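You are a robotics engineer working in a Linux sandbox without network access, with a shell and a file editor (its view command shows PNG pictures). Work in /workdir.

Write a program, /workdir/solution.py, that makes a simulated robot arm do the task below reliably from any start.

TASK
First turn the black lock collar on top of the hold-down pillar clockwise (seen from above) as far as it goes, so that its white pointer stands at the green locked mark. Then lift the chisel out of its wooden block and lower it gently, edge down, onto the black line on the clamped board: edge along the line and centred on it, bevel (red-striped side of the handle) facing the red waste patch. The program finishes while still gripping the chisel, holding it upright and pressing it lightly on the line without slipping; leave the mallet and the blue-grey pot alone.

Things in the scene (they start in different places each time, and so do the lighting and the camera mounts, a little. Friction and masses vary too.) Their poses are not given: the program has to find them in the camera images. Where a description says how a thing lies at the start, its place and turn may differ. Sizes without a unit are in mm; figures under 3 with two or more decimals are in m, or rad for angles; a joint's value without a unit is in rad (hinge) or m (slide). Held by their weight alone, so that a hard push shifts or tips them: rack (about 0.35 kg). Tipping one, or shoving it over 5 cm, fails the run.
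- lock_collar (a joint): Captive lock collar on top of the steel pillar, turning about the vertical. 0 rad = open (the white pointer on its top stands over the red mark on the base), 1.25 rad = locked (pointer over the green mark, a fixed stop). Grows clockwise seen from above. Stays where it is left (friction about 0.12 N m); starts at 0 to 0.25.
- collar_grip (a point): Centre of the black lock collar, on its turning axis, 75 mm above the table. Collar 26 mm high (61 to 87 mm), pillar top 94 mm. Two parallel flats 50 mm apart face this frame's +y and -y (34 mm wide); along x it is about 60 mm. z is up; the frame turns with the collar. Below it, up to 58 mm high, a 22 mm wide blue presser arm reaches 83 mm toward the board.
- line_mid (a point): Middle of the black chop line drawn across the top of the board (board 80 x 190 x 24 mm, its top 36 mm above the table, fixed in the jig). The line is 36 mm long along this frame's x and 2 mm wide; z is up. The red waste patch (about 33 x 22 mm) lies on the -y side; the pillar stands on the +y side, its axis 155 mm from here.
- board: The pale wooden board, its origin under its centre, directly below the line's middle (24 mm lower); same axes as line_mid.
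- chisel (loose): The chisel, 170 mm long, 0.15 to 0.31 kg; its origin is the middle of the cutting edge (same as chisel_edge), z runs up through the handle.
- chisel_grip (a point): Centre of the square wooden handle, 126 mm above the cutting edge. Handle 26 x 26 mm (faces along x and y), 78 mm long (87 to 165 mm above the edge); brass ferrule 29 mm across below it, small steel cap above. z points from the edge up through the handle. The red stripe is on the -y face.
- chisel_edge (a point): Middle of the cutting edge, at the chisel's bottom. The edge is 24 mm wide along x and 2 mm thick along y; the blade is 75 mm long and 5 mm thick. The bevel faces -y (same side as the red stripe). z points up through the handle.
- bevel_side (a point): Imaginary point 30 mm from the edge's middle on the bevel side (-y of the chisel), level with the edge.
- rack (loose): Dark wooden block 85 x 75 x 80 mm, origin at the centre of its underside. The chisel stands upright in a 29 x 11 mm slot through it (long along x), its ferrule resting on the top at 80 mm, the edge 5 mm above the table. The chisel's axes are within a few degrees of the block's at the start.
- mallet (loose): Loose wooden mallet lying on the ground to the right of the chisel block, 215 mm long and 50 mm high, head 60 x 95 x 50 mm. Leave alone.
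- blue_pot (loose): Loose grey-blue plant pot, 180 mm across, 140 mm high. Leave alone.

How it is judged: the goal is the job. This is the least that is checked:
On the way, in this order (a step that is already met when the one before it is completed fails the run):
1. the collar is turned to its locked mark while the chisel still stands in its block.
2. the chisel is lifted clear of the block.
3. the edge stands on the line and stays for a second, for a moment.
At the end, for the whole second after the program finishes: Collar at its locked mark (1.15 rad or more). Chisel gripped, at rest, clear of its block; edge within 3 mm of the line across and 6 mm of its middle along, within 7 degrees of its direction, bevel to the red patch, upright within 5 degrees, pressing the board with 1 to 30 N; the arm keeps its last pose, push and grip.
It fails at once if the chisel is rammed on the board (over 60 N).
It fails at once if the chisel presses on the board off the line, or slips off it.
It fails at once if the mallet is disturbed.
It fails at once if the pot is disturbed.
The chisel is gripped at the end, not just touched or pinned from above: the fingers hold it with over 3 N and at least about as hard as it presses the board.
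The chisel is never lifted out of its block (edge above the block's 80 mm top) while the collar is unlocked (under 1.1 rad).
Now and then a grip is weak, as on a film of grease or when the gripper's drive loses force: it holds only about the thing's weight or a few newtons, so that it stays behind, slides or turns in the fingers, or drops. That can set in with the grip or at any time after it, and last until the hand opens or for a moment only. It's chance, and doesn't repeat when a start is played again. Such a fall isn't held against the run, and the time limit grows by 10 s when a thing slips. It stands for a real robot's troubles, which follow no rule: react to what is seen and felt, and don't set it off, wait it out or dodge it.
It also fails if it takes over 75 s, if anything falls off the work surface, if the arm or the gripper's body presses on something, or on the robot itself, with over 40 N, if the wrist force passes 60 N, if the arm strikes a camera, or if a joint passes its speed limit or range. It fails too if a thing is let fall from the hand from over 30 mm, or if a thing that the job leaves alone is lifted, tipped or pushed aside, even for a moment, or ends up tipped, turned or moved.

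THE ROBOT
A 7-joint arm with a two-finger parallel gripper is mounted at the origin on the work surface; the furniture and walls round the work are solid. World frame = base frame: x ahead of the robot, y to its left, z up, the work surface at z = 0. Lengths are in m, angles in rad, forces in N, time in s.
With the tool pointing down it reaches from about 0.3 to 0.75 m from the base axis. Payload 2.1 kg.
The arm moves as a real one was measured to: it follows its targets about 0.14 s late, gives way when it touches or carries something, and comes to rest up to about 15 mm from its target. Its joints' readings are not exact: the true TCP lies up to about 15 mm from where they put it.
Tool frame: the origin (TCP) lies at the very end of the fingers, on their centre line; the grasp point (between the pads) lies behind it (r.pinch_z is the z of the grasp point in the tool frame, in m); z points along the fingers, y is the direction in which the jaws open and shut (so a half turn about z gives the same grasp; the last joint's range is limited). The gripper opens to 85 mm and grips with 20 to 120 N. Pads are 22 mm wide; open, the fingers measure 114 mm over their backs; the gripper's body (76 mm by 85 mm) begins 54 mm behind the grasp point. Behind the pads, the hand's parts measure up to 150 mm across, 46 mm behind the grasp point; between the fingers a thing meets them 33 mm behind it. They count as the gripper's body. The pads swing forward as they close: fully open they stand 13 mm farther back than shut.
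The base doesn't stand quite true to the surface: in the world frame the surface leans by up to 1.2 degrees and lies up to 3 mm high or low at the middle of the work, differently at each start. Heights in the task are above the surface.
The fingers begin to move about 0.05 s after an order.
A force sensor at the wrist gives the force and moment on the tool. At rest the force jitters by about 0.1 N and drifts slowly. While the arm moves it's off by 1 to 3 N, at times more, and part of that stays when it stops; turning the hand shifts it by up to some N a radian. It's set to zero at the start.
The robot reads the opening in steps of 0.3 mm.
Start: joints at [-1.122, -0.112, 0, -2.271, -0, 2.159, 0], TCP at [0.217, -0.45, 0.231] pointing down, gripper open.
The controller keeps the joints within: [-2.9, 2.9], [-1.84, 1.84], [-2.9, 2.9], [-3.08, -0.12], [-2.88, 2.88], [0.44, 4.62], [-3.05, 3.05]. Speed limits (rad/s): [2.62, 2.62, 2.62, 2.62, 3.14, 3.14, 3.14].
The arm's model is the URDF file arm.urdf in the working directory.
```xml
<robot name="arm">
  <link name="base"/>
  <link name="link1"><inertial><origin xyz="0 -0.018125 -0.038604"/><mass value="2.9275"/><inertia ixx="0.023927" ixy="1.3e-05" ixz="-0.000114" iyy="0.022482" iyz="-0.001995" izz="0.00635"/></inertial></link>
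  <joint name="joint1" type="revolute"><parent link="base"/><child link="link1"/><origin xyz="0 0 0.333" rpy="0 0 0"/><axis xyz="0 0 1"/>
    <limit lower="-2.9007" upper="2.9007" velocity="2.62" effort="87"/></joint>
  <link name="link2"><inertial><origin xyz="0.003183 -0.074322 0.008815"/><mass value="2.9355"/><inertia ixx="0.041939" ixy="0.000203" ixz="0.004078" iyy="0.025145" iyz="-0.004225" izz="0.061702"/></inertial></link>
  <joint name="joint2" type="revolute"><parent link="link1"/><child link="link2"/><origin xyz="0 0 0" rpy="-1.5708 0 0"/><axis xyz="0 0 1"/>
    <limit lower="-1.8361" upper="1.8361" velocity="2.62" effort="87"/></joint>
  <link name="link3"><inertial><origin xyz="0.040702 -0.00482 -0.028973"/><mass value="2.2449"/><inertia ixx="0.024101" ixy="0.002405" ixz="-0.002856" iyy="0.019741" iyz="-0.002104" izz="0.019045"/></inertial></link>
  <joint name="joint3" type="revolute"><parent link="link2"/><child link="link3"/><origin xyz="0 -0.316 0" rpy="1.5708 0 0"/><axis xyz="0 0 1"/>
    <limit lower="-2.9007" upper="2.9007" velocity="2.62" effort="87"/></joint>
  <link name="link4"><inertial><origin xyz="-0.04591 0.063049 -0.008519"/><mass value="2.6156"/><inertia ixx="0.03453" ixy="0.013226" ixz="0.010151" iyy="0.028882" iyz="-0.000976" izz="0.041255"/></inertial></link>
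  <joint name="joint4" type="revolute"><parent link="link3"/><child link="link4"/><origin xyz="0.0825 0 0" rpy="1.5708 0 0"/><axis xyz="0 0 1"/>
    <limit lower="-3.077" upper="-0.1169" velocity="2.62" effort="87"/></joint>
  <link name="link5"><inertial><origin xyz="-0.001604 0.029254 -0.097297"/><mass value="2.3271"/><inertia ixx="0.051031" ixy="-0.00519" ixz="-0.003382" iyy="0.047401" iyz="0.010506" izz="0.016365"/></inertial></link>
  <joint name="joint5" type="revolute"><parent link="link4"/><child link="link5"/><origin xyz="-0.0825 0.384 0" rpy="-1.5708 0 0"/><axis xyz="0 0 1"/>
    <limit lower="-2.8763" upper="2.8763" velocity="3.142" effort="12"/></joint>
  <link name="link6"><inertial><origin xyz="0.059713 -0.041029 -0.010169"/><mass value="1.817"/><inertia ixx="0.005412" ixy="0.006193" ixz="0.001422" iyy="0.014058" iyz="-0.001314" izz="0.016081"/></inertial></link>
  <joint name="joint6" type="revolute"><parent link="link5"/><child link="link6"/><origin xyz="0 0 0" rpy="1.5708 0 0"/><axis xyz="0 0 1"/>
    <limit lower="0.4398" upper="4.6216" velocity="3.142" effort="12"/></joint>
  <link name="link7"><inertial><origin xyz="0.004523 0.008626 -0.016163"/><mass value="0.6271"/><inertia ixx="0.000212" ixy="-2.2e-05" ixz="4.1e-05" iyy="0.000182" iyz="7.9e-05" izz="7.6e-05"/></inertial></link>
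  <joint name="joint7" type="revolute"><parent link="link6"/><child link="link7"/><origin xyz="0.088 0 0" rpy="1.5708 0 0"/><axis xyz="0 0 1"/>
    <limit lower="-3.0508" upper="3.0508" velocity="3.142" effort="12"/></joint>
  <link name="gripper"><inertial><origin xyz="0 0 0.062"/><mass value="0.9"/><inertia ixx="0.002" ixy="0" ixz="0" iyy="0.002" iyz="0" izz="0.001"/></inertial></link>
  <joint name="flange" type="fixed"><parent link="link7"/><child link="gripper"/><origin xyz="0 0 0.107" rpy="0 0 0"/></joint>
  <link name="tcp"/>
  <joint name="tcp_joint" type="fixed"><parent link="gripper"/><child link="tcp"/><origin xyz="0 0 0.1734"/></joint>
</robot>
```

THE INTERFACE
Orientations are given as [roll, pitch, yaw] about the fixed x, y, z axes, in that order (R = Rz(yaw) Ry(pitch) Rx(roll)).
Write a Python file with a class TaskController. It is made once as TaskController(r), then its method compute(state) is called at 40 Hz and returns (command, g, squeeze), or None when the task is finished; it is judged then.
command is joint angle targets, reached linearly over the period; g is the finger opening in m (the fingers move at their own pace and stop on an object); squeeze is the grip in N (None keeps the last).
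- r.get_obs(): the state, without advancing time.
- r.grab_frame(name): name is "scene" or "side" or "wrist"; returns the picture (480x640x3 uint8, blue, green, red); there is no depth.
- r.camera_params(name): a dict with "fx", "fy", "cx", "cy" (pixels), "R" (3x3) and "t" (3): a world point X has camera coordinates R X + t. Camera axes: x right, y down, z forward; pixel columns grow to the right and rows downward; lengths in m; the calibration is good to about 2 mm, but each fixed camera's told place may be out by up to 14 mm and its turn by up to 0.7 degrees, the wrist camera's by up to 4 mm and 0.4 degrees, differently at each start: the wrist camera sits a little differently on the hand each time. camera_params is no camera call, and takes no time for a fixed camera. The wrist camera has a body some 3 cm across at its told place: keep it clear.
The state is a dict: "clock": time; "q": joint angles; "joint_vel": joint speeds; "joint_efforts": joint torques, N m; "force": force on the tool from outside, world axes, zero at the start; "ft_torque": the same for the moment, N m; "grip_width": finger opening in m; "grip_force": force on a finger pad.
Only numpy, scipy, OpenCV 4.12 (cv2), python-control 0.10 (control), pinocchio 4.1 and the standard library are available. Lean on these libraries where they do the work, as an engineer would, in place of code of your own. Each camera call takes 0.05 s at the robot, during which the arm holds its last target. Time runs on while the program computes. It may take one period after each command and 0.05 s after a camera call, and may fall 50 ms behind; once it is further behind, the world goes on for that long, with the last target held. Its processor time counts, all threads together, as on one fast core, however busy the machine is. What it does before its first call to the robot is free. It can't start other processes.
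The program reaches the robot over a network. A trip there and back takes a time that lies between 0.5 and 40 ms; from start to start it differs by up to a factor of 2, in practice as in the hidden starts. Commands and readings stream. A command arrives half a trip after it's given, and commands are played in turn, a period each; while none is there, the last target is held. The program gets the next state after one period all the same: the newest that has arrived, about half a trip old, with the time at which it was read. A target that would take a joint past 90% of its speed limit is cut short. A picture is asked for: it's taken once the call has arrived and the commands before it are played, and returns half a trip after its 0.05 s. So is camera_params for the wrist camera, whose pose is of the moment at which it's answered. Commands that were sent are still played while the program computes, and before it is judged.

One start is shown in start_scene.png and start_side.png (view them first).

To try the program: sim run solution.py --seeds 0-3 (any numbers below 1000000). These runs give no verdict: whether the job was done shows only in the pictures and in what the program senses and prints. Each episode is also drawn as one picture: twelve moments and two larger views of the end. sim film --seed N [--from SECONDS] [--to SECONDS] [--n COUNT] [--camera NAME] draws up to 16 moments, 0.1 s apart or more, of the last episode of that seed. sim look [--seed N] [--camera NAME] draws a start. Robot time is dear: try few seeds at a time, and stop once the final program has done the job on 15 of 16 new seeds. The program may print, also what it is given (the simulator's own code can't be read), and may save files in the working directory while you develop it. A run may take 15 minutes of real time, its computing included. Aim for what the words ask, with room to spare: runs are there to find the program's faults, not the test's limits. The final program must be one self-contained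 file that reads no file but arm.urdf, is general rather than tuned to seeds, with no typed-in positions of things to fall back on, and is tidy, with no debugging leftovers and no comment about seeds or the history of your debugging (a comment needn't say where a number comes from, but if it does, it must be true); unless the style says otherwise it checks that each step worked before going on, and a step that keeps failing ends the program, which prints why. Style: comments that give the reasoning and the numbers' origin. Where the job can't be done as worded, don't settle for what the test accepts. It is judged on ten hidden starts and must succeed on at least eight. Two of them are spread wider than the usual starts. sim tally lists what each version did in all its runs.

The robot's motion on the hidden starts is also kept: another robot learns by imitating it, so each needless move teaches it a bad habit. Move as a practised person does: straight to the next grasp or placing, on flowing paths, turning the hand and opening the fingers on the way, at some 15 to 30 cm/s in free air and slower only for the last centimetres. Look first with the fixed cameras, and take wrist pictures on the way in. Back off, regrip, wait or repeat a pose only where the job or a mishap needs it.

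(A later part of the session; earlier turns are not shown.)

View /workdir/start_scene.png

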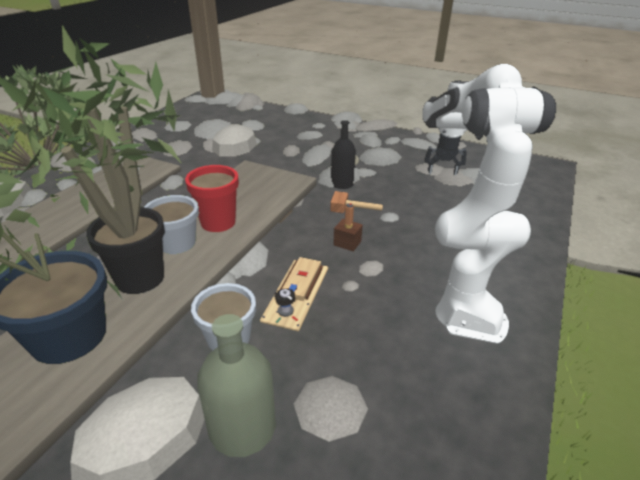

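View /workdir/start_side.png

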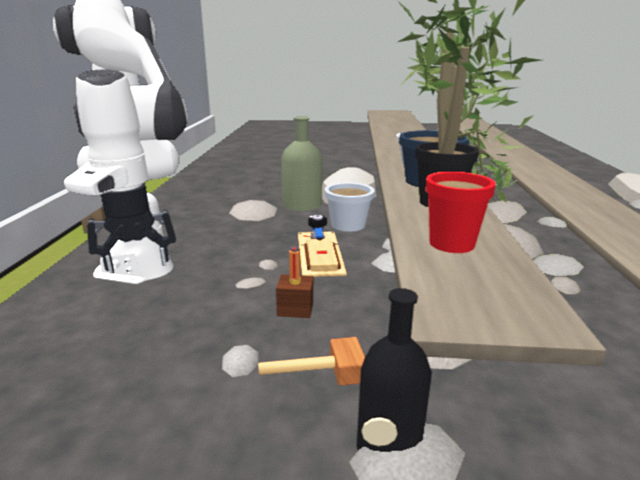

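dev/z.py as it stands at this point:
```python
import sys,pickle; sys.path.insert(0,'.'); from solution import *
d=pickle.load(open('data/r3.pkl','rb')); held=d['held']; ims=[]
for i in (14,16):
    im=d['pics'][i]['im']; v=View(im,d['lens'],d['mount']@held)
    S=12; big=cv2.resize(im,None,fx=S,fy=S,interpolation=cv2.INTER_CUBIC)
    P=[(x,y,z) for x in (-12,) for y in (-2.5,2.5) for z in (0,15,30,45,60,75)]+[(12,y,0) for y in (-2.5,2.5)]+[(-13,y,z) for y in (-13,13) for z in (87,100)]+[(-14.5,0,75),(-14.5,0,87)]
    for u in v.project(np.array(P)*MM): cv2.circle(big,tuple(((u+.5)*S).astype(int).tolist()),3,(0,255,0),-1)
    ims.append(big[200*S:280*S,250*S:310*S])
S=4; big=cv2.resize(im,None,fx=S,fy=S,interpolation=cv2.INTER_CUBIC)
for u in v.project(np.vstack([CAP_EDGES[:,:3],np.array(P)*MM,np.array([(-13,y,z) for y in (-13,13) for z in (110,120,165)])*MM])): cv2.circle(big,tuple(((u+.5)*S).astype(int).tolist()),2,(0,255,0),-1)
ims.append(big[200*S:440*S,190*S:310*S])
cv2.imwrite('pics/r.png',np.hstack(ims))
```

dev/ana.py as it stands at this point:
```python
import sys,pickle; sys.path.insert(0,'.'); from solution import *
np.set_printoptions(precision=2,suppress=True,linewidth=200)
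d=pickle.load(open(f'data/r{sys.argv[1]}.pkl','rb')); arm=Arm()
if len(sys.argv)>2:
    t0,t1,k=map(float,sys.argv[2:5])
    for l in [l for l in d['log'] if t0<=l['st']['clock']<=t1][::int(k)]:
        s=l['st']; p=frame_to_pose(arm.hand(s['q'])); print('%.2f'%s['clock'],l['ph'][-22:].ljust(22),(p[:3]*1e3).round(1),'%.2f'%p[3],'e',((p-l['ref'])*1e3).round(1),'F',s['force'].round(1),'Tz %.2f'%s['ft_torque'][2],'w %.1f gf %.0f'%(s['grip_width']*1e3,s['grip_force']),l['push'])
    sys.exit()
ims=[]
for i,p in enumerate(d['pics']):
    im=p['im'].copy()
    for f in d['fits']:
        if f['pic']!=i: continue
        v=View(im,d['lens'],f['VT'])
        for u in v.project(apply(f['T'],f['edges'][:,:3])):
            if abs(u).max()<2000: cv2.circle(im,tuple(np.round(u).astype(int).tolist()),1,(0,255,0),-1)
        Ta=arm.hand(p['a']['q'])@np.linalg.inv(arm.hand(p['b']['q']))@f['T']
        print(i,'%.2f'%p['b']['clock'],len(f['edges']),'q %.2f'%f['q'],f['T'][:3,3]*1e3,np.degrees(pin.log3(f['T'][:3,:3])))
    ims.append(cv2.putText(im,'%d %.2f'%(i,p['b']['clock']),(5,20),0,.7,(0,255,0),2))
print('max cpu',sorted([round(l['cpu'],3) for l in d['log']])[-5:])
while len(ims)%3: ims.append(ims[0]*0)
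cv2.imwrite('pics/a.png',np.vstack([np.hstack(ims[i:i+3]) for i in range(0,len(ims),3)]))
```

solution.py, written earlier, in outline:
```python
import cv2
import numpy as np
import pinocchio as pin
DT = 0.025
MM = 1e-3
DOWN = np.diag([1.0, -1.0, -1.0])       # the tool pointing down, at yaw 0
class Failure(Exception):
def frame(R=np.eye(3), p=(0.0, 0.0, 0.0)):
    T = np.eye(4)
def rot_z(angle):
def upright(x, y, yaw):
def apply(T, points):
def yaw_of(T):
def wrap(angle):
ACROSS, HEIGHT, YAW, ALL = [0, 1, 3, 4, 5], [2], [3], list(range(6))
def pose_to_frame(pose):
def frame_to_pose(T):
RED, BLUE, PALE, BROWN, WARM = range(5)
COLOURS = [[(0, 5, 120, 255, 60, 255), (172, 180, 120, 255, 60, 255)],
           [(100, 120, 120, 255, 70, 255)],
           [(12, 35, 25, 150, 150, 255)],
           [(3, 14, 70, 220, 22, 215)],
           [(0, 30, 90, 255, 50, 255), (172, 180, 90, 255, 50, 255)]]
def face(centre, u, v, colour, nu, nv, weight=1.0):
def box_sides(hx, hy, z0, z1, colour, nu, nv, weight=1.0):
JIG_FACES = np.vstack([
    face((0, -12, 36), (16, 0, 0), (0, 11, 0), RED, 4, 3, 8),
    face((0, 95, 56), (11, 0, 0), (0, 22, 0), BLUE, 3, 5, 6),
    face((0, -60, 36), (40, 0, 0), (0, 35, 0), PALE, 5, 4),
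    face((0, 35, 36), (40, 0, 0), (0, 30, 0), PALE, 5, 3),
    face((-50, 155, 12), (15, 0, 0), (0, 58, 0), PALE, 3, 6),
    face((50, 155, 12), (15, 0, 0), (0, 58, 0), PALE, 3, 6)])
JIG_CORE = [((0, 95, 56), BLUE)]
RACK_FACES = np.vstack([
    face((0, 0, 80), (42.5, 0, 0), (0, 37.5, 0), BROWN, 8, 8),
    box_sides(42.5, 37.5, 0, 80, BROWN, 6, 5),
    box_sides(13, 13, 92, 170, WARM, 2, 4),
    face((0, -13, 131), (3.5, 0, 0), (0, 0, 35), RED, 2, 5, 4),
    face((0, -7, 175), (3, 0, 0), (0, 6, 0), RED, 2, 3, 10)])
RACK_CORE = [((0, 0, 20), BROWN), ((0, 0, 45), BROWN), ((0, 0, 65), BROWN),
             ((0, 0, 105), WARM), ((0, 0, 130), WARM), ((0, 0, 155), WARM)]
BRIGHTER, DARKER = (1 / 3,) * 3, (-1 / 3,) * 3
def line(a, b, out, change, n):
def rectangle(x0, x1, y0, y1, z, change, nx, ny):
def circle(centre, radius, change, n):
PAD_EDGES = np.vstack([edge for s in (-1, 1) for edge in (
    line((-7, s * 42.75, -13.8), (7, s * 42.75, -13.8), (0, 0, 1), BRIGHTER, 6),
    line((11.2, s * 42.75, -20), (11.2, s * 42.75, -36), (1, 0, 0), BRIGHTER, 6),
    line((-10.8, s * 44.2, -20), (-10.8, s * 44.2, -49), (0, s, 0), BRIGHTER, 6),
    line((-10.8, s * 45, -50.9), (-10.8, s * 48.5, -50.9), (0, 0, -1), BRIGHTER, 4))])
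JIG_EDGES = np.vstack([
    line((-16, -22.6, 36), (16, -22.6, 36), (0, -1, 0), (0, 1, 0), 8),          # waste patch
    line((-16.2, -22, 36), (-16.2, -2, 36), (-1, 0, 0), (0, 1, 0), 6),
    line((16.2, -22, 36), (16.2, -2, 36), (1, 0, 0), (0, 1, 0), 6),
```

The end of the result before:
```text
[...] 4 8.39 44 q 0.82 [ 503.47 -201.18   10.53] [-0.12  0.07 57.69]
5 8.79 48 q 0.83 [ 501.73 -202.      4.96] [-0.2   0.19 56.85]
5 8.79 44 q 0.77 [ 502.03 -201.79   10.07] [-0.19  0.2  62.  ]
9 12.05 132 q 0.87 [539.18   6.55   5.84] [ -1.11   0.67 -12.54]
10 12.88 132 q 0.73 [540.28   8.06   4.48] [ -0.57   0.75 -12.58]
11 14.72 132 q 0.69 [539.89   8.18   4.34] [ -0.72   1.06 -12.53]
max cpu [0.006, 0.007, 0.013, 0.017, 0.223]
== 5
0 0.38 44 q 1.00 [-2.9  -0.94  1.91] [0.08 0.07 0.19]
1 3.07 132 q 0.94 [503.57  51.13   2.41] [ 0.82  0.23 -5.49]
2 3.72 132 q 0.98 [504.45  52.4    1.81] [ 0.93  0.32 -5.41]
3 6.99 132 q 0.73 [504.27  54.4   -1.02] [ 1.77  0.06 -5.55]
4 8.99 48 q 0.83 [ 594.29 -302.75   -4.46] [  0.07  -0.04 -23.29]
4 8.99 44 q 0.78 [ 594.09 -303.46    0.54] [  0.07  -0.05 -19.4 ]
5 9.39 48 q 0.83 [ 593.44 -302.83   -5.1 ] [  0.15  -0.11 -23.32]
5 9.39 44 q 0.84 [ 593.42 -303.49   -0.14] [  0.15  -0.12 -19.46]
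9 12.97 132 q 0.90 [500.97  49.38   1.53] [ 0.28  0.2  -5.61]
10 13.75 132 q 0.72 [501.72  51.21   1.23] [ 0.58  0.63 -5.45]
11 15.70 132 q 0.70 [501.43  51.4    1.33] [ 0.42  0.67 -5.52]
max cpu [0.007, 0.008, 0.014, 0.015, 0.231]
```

```bash
cd /workdir; cat > dev/z.py <<'E'
import sys,pickle; sys.path.insert(0,'.'); from solution import *
rows=[[],[],[]]
for s in (0,1,2,4,5):
  d=pickle.load(open(f'data/r{s}.pkl','rb')); held=d['held']
  for k,i in enumerate((9,11)):
    im=d['pics'][i]['im']; v=View(im,d['lens'],d['mount']@held)
    c=v.project(np.array([0,0,.01])).astype(int)
    S=9; big=cv2.resize(im,None,fx=S,fy=S,interpolation=cv2.INTER_CUBIC)
    P=[(x,y,z) for x in (-12,) for y in (-2.5,2.5) for z in (0,15,30,45,60,75)]+[(12,y,0) for y in (-2.5,2.5)]+[(-13,y,z) for y in (-13,13) for z in (87,100)]+[(-14.5,0,75),(-14.5,0,87)]
    for u in v.project(np.array(P)*MM): cv2.circle(big,tuple(((u+.5)*S).astype(int).tolist()),3,(0,255,0),-1)
    rows[k].append(big[(c[1]-40)*S:(c[1]+30)*S,(c[0]-22)*S:(c[0]+20)*S])
  rows[2].append(cv2.resize(d['pics'][5]['im'][120:330,215:341],(378,630)))
cv2.imwrite('pics/r.png',np.vstack([np.hstack(r) for r in rows]))
E
python3 dev/z.py; python3 dev/ana.py 4 5.9 7.2 3;  python3 dev/ana.py 4 9.5 15 3 | cut -c1-5,28-; python3 dev/ana.py 2
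```

View /workdir/pics/r.png

View /workdir/pics/film_18_0.png

```text
5.92 lock_collar            [577.3 161.   68.8] -0.65 e [ 0.2  0.4  1.  -1.2 -1.1 -0.4] F [-4.9 -1.9  2.8] Tz 0.15 w 48.7 gf 71 0.0
5.99 lock_collar            [577.3 160.9  68.8] -0.72 e [ 0.2  0.4  1.   1.5 -1.2 -0.4] F [-4.8 -1.8  3.7] Tz 0.13 w 48.7 gf 71 0.0
6.07 lock_collar            [577.3 160.9  68.8] -0.78 e [ 0.2  0.4  1.   3.9 -1.2 -0.3] F [-4.9 -1.3  3.5] Tz 0.14 w 48.7 gf 71 0.0
6.14 lock_collar            [577.3 160.9  68.8] -0.81 e [ 0.2  0.3  1.   4.6 -1.2 -0.3] F [-5.2 -1.4  3.1] Tz 0.13 w 48.7 gf 71 0.0
6.22 lock_collar            [577.3 160.9  68.8] -0.84 e [ 0.2  0.4  0.9  3.6 -1.2 -0.2] F [-5.1 -1.1  4. ] Tz 0.51 w 48.7 gf 71 0.0
6.29 lock_collar/until      [577.3 160.9  68.8] -0.85 e [-0.   0.  -0.  -1.7 -0.   0. ] F [-5.4 -2.   4.1] Tz 0.99 w 48.7 gf 71 0.0
6.37 lock_collar/until      [576.8 160.6  68.1] -0.85 e [-0.5 -0.3 -0.8 -0.6 -0.5  1.4] F [-0.2 -0.2 -0. ] Tz 0.00 w 58.3 gf 0 0.0
6.44 lock_collar/until      [576.8 160.5  68. ] -0.85 e [-0.5 -0.4 -0.8 -0.8 -0.6  1.4] F [-0.1 -0.2 -0.1] Tz -0.00 w 65.7 gf 0 0.0
6.52 lock_collar/until      [576.9 160.4  68. ] -0.85 e [-0.4 -0.5 -0.8 -0.9 -0.6  1.4] F [ 0.  -0.1 -0. ] Tz -0.01 w 66.0 gf 0 0.0
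6.59 lock_collar/until      [577.  160.4  68.3] -0.85 e [-0.3 -0.5 -0.7 -1.  -0.5  1. ] F [-0.2 -0.  -0.6] Tz 0.01 w 66.0 gf 0 0.0
6.67 lock_collar/until      [577.5 160.6  70.7] -0.85 e [ 0.2 -0.3 -0.7 -0.9  0.1 -1.2] F [ 0.2 -0.4 -1.2] Tz 0.00 w 66.0 gf 0 0.0
6.74 lock_collar/until      [577.6 160.7  77.4] -0.85 e [ 0.3 -0.3 -0.8 -0.9  0.1 -0.9] F [-0.5  0.7 -1.7] Tz -0.01 w 66.0 gf 0 0.0
6.82 lock_collar/until      [578.  160.8  89.5] -0.85 e [ 0.7 -0.1 -0.7 -0.9  0.2 -1.1] F [ 0.   0.8 -2.4] Tz -0.01 w 66.0 gf 0 0.0
6.94 e_chisel/come_in/until [578.5 161.  117.6] -0.85 e [ 1.2  0.1 -1.2 -0.8  0.9 -2.9] F [1.3 1.3 0.7] Tz 0.01 w 66.0 gf 0 0.0
7.02 e_chisel/come_in/until [577.6 160.6 136. ] -0.84 e [ 0.4  0.1 -1.6 -2.1  0.4 -0.4] F [ 1.7  0.4 -0.6] Tz -0.02 w 60.2 gf 0 0.0
7.09 e_chisel/come_in/until [577.2 158.7 155.7] -0.83 e [ 0.5  0.9 -0.6 -1.   0.7 -1. ] F [ 0.2  0.7 -0.8] Tz -0.00 w 60.0 gf 0 0.0
7.17 e_chisel/come_in/until [575.7 152.6 175.3] -0.80 e [ 0.5  1.3  0.3  0.6  1.  -1. ] F [ 0.4  0.9 -0.2] Tz -0.01 w 60.0 gf 0 0.0
9.52  [ 502.2 -201.2  143.5] 1.08 e [ 0.1  0.   0.2 -0.4  0.8 -0.2] F [ 1.3 -0.3 -0.6] Tz 0.01 w 60.0 gf 0 0.0
9.59  [ 502.2 -201.2  138.6] 1.08 e [ 0.  -0.   0.2 -0.3  0.8 -0.1] F [ 0.2 -0.2 -0.2] Tz 0.01 w 60.0 gf 0 0.0
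9.67  [ 502.3 -201.3  136.6] 1.08 e [ 0.1 -0.   0.2 -0.3  0.8 -0.1] F [ 0.8  0.1 -0.2] Tz 0.01 w 60.0 gf 0 0.0
9.74  [ 502.4 -201.2  136.3] 1.08 e [ 0.2 -0.   0.3 -0.3  0.8 -0.1] F [ 0.9 -0.2  0.7] Tz -0.00 w 60.0 gf 0 0.0
9.82  [ 502.3 -201.3  136.3] 1.08 e [ 0.2 -0.   0.2 -0.2  0.7 -0.1] F [ 0.9 -0.1  0.5] Tz -0.01 w 57.5 gf 0 0.0
9.89  [ 502.3 -201.3  136.3] 1.08 e [ 0.2 -0.   0.3 -0.1  0.7 -0. ] F [ 0.6 -0.1  0.3] Tz 0.01 w 46.8 gf 0 0.0
9.97  [ 502.4 -201.3  136.3] 1.08 e [ 0.2 -0.   0.3 -0.1  0.6 -0.1] F [ 0.8 -0.2  0.3] Tz 0.01 w 35.5 gf 0 0.0
10.04s [ 502.5 -201.3  136.6] 1.08 e [ 0.3 -0.1  0.5 -0.   0.3 -0.5] F [ 0.5 -0.1 -1.7] Tz 0.00 w 26.1 gf 58 0.0
10.12s [ 502.5 -201.4  136.6] 1.08 e [ 0.3 -0.2  0.5  0.   0.1 -0.6] F [0.8 0.1 1.5] Tz 0.01 w 26.1 gf 58 0.0
10.24  [ 502.5 -201.4  136.5] 1.08 e [ 0.3 -0.2  0.5  0.   0.1 -0.5] F [0.6 0.3 0.7] Tz 0.01 w 26.1 gf 58 0.0
10.32  [ 502.5 -201.4  136.7] 1.08 e [ 0.3 -0.2  0.2  0.1  0.1 -0.7] F [ 0.9  0.1 -2. ] Tz -0.00 w 26.1 gf 58 0.0
10.39  [ 502.  -201.2  137. ] 1.08 e [-0.2  0.1 -1.8  0.2  0.6  0.8] F [ 0.6  0.3 -4.2] Tz 0.02 w 26.1 gf 58 0.0
10.47  [ 501.3 -200.8  140. ] 1.08 e [-0.9  0.4 -4.2  0.3  1.5  3.2] F [ 0.3 -0.2 -4.9] Tz 0.02 w 26.1 gf 58 0.0
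10.54  [ 501.3 -200.9  147.7] 1.08 e [-0.8  0.4 -5.2  0.1  1.8  4.2] F [-0.2 -0.1 -4.7] Tz 0.01 w 26.1 gf 58 0.0
10.62  [ 501.8 -201.1  159.6] 1.08 e [-0.3  0.1 -4.5  0.1  1.4  3.6] F [ 0.2  0.1 -3.7] Tz 0.02 w 26.1 gf 58 0.0
10.74  [ 502.3 -201.4  182.1] 1.08 e [ 0.1 -0.1 -1.9 -0.2  0.2  1.1] F [ 0.4 -1.7 -3. ] Tz 0.00 w 26.1 gf 58 0.0
10.82  [ 502.1 -201.3  194.2] 1.08 e [-0.1 -0.1 -1.8 -0.2 -0.6 -0.3] F [ 0.4 -0.1 -4.1] Tz -0.00 w 26.1 gf 58 0.0
10.89  [ 501.4 -201.1  206.3] 1.08 e [-0.7  0.2 -1.7 -0.4  0.   1.5] F [-0.4  0.1 -3.2] Tz 0.02 w 26.1 gf 58 0.0
10.97  [ 501.7 -201.2  218.4] 1.08 e [-0.5  0.  -1.4 -0.4 -0.3  0.9] F [ 1.4  0.1 -1.7] Tz 0.02 w 26.1 gf 58 0.0
11.04  [ 501.9 -201.1  228.7] 1.08 e [-0.3  0.1 -0.9  0.4 -0.6  0.6] F [ 0.1  0.4 -1.6] Tz 0.02 w 26.1 gf 58 0.0
11.12  [ 502.3 -199.8  235.9] 1.07 e [-0.2  0.  -0.6  1.1 -0.9  0.3] F [-0.2 -0.9 -1.3] Tz 0.01 w 26.1 gf 58 0.0
11.19  [ 503.1 -195.8  239.5] 1.05 e [-0.2  0.  -0.5 -0.4 -1.1  0.4] F [ 0.2 -1.7 -2.3] Tz 0.01 w 25.3 gf 64 0.0
11.27  [ 504.6 -188.8  240.8] 1.00 e [-0.1 -0.2 -0.3 -1.4 -1.4  0.9] F [ 0.3 -1.  -1.6] Tz 0.01 w 25.9 gf 26 0.0
11.34  [ 507.  -178.5  240.8] 0.94 e [ 0.2 -0.7 -0.3 -1.8 -2.1  1. ] F [-1.4 -0.8 -3.8] Tz 0.01 w 25.3 gf 63 0.0
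11.42  [ 509.7 -165.2  240.5] 0.85 e [ 0.1 -1.  -0.6 -1.  -2.8  1.9] F [ 0.3 -0.8 -3.6] Tz 0.00 w 25.3 gf 63 0.0
11.55  [ 514.8 -139.2  240.3] 0.71 e [-0.2 -2.6 -0.7 27.1 -4.8  2.1] F [ 0.4  1.7 -3.4] Tz 0.01 w 25.3 gf 63 0.0
11.62  [ 517.4 -126.3  240.5] 0.61 e [-0.8 -5.5 -0.6 25.6 -6.1  1.7] F [-0.4 -2.3 -4.2] Tz 0.00 w 25.3 gf 63 0.0
11.70  [ 520.8 -110.2  240.6] 0.49 e [-0.5 -5.1 -0.5  3.3 -7.3  1.4] F [ 0.7 -0.6 -4.3] Tz 0.00 w 25.3 gf 63 0.0
11.78  [524.4 -90.8 240.6] 0.39 e [-0.1 -1.4 -0.5 -0.7 -6.8  1.2] F [ 1.4  0.2 -4. ] Tz 0.01 w 25.3 gf 63 0.0
11.85  [527.3 -72.4 240.8] 0.29 e [-0.4  1.1 -0.2 -2.2 -6.3  0.7] F [ 0.1 -0.6 -2.4] Tz 0.00 w 25.3 gf 63 0.0
11.93  [529.9 -56.4 241.4] 0.19 e [-0.9  1.5  0.3 -2.7 -5.3  0.1] F [-1.1 -0.4 -0.5] Tz -0.01 w 25.3 gf 63 0.0
12.05  [534.7 -32.3 241.9] 0.03 e [-1.3 -0.5  0.8 -0.5 -3.9 -0.8] F [-0.1 -0.4 -2.7] Tz -0.00 w 25.3 gf 63 0.0
12.12  [537.5 -19.7 241.7] -0.04 e [-1.3 -2.1  0.6 12.4 -3.  -0.9] F [ 0.2 -0.2 -3.4] Tz 0.00 w 25.3 gf 63 0.0
12.20  [539.8  -7.7 240.7] -0.13 e [-1.  -1.7  0.3 -0.1 -0.4 -0.9] F [ 0.7  0.3 -2.4] Tz -0.00 w 25.3 gf 63 0.0
12.28  [540.7   3.7 238. ] -0.18 e [-0.9  1.3  0.1 -0.3  6.3  0.7] F [ 1.3  2.4 -1.8] Tz -0.00 w 25.3 gf 63 0.0
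12.35  [541.    9.9 233.1] -0.21 e [-0.5  2.7  0.1 -0.1  6.8  1.4] F [ 1.4  1.3 -1.2] Tz 0.00 w 25.3 gf 63 0.0
12.43  [541.4  12.3 226.1] -0.22 e [-0.   3.1  0.3 -0.4  7.   1.3] F [-0.1  0.7 -2.4] Tz 0.00 w 25.3 gf 63 0.0
12.50  [541.6  11.8 217.5] -0.22 e [ 0.2  2.3  0.4 -2.2  5.4  1.3] F [-0.3 -0.9 -2.6] Tz 0.01 w 25.3 gf 63 0.0
12.57  [541.5  11.  208.2] -0.22 e [ 0.1  1.5  0.2 -2.2  4.4  1.5] F [ 0.4 -0.2 -3.1] Tz 0.01 w 25.3 gf 63 0.0
12.65  [541.4  10.8 199.2] -0.22 e [ 0.   1.4  0.1 -1.4  3.7  1.5] F [ 1.   0.4 -3. ] Tz -0.00 w 25.3 gf 63 0.0
12.72  [541.3  10.7 191.2] -0.22 e [-0.1  1.3  0.1 -0.6  3.1  1.4] F [-0.1  0.7 -3.7] Tz -0.01 w 25.3 gf 63 0.0
12.80  [541.3  10.6 185.1] -0.22 e [-0.1  1.2  0.2 -0.4  2.6  1.3] F [ 0.4 -0.2 -4. ] Tz 0.01 w 25.3 gf 63 0.0
12.93  [541.3  10.6 180.4] -0.22 e [-0.1  1.1  0.2  0.2  2.2  1.1] F [-0.  -0.1 -3.3] Tz 0.00 w 25.3 gf 63 0.0
13.00  [541.4  10.6 180. ] -0.22 e [-0.   1.1  0.4  0.1  1.7  0.7] F [ 0.2  0.1 -2.6] Tz -0.01 w 25.3 gf 63 0.0
13.07  [541.8  10.3 179.6] -0.22 e [-0.   0.9  0.6 -0.1 -0.9 -0. ] F [ 0.2  0.2 -2.7] Tz -0.00 w 25.3 gf 63 0.0
13.15  [542.1   9.7 178.6] -0.22 e [-0.1  0.2  0.7 -1.1 -4.6 -0.5] F [ 0.2 -0.2 -3. ] Tz 0.00 w 25.3 gf 63 0.0
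13.22  [542.5   9.1 177.2] -0.22 e [-0.1 -0.4  0.4 -2.  -6.8 -0.3] F [ 0.2 -0.1 -3.1] Tz 0.00 w 25.3 gf 63 0.0
13.30  [542.8   8.8 176. ] -0.22 e [ 0.2 -0.7  0.3 -2.5 -7.1 -0.2] F [ 0.2  0.2 -2.5] Tz -0.01 w 25.3 gf 63 0.0
13.38  [542.9   8.7 174.8] -0.22 e [ 0.4 -0.8  0.2 -2.  -7.1 -0.2] F [ 0.   0.3 -2.6] Tz -0.01 w 25.3 gf 63 0.0
13.45  [542.9   8.7 173.6] -0.22 e [ 0.3 -0.7  0.1 -1.7 -6.5 -0.1] F [ 0.5  0.  -2.6] Tz 0.01 w 25.3 gf 63 0.0
13.53  [542.7   8.9 172.5] -0.22 e [ 0.1 -0.6  0.2 -1.3 -5.6 -0.1] F [ 0.1 -0.1 -2.6] Tz 0.00 w 25.3 gf 63 0.0
13.60  [542.6   8.9 171.4] -0.22 e [ 0.  -0.5  0.3 -1.1 -4.8 -0.1] F [-0.   0.  -2.9] Tz -0.01 w 25.3 gf 63 0.0
13.68  [542.7   9.  170.4] -0.22 e [ 0.1 -0.5  0.3 -1.  -4.  -0.2] F [-0.1  0.4 -2.6] Tz 0.01 w 25.3 gf 63 0.0
13.75  [542.7   9.  169.2] -0.22 e [ 0.2 -0.5  0.3 -1.  -3.5 -0.2] F [ 0.2 -0.4 -2.9] Tz 0.00 w 25.3 gf 63 0.0
13.82  [543.    9.  168.7] -0.22 e [ 0.2 -0.  -0.1  0.1  0.  -0.6] F [-0.1 -0.2  0.9] Tz 0.00 w 25.3 gf 64 0.75
13.90  [543.    9.  168.8] -0.22 e [ 0.2 -0.  -0.   0.   0.  -0.7] F [-0.4  0.   0.9] Tz 0.01 w 25.3 gf 64 1.5
13.97  [543.    9.  168.8] -0.22 e [ 0.2 -0.  -0.   0.   0.1 -0.7] F [-0.4  0.2  0.9] Tz 0.00 w 25.3 gf 64 2.25
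14.05  [543.    9.  168.7] -0.22 e [ 0.2 -0.  -0.1  0.   0.  -0.7] F [-0.3 -0.   0.8] Tz 0.01 w 25.3 gf 64 3.0
14.12  [543.    9.  168.7] -0.22 e [ 0.2 -0.  -0.1  0.   0.  -0.6] F [-0.5  0.1  1. ] Tz 0.00 w 25.3 gf 64 3.75
14.20  [542.9   9.  168.7] -0.22 e [ 0.2 -0.  -0.1  0.1  0.  -0.6] F [-0.4 -0.2  1.8] Tz 0.00 w 25.3 gf 64 4.5
14.28  [542.9   8.9 168.7] -0.22 e [ 0.1 -0.1 -0.1 -0.   0.  -0.5] F [-0.2  0.2  2.4] Tz 0.01 w 25.3 gf 64 5.0
14.35  [542.9   9.  168.7] -0.22 e [ 0.1 -0.  -0.1  0.1  0.  -0.5] F [-0.1  0.1  2.6] Tz -0.01 w 25.3 gf 64 5.0
14.43  [542.9   9.  168.7] -0.22 e [ 0.1 -0.  -0.2  0.   0.  -0.4] F [-0.3  0.   2.7] Tz -0.00 w 25.3 gf 64 5.0
14.50  [542.9   9.  168.6] -0.22 e [ 0.1 -0.  -0.2  0.1  0.  -0.4] F [-0.3  0.1  2.6] Tz -0.00 w 25.3 gf 64 5.0
14.57  [542.9   9.  168.7] -0.22 e [ 0.1 -0.  -0.2 -0.   0.  -0.4] F [-0.2  0.2  2.4] Tz -0.00 w 25.3 gf 64 5.0
14.65  [542.9   9.  168.7] -0.22 e [ 0.1 -0.  -0.2  0.   0.1 -0.4] F [-0.3  0.1  2.6] Tz 0.01 w 25.3 gf 64 5.0
0 0.38 44 q 1.00 [ 2.75 -0.52  0.42] [ 0.19 -0.06  0.16]
1 3.53 132 q 0.92 [558.52 148.88   4.01] [  1.09  -0.06 -12.05]
2 4.18 132 q 0.97 [558.09 148.25   2.55] [  1.04   0.08 -12.21]
3 7.46 132 q 0.73 [558.28 149.83   1.5 ] [  1.79  -0.34 -12.32]
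4 9.53 48 q 0.93 [ 642.43 -263.45   -1.82] [ 0.3  -0.36 -6.85]
4 9.53 44 q 0.00 [ 642.4  -263.47    3.18] [ 0.3  -0.36 -6.85]
5 9.93 48 q 0.83 [ 641.26 -263.27   -3.36] [ 0.22 -0.31 -6.99]
5 9.93 44 q 0.82 [ 640.61 -263.61    1.74] [ 0.21 -0.32 -2.11]
9 13.72 132 q 0.92 [555.5  146.92   3.07] [  0.53  -0.18 -12.31]
10 14.49 132 q 0.73 [556.13 147.57   2.92] [  0.81  -0.1  -12.27]
11 16.47 132 q 0.70 [555.59 147.64   3.05] [  0.41   0.46 -12.22]
max cpu [0.009, 0.013, 0.018, 0.019, 0.23]
```

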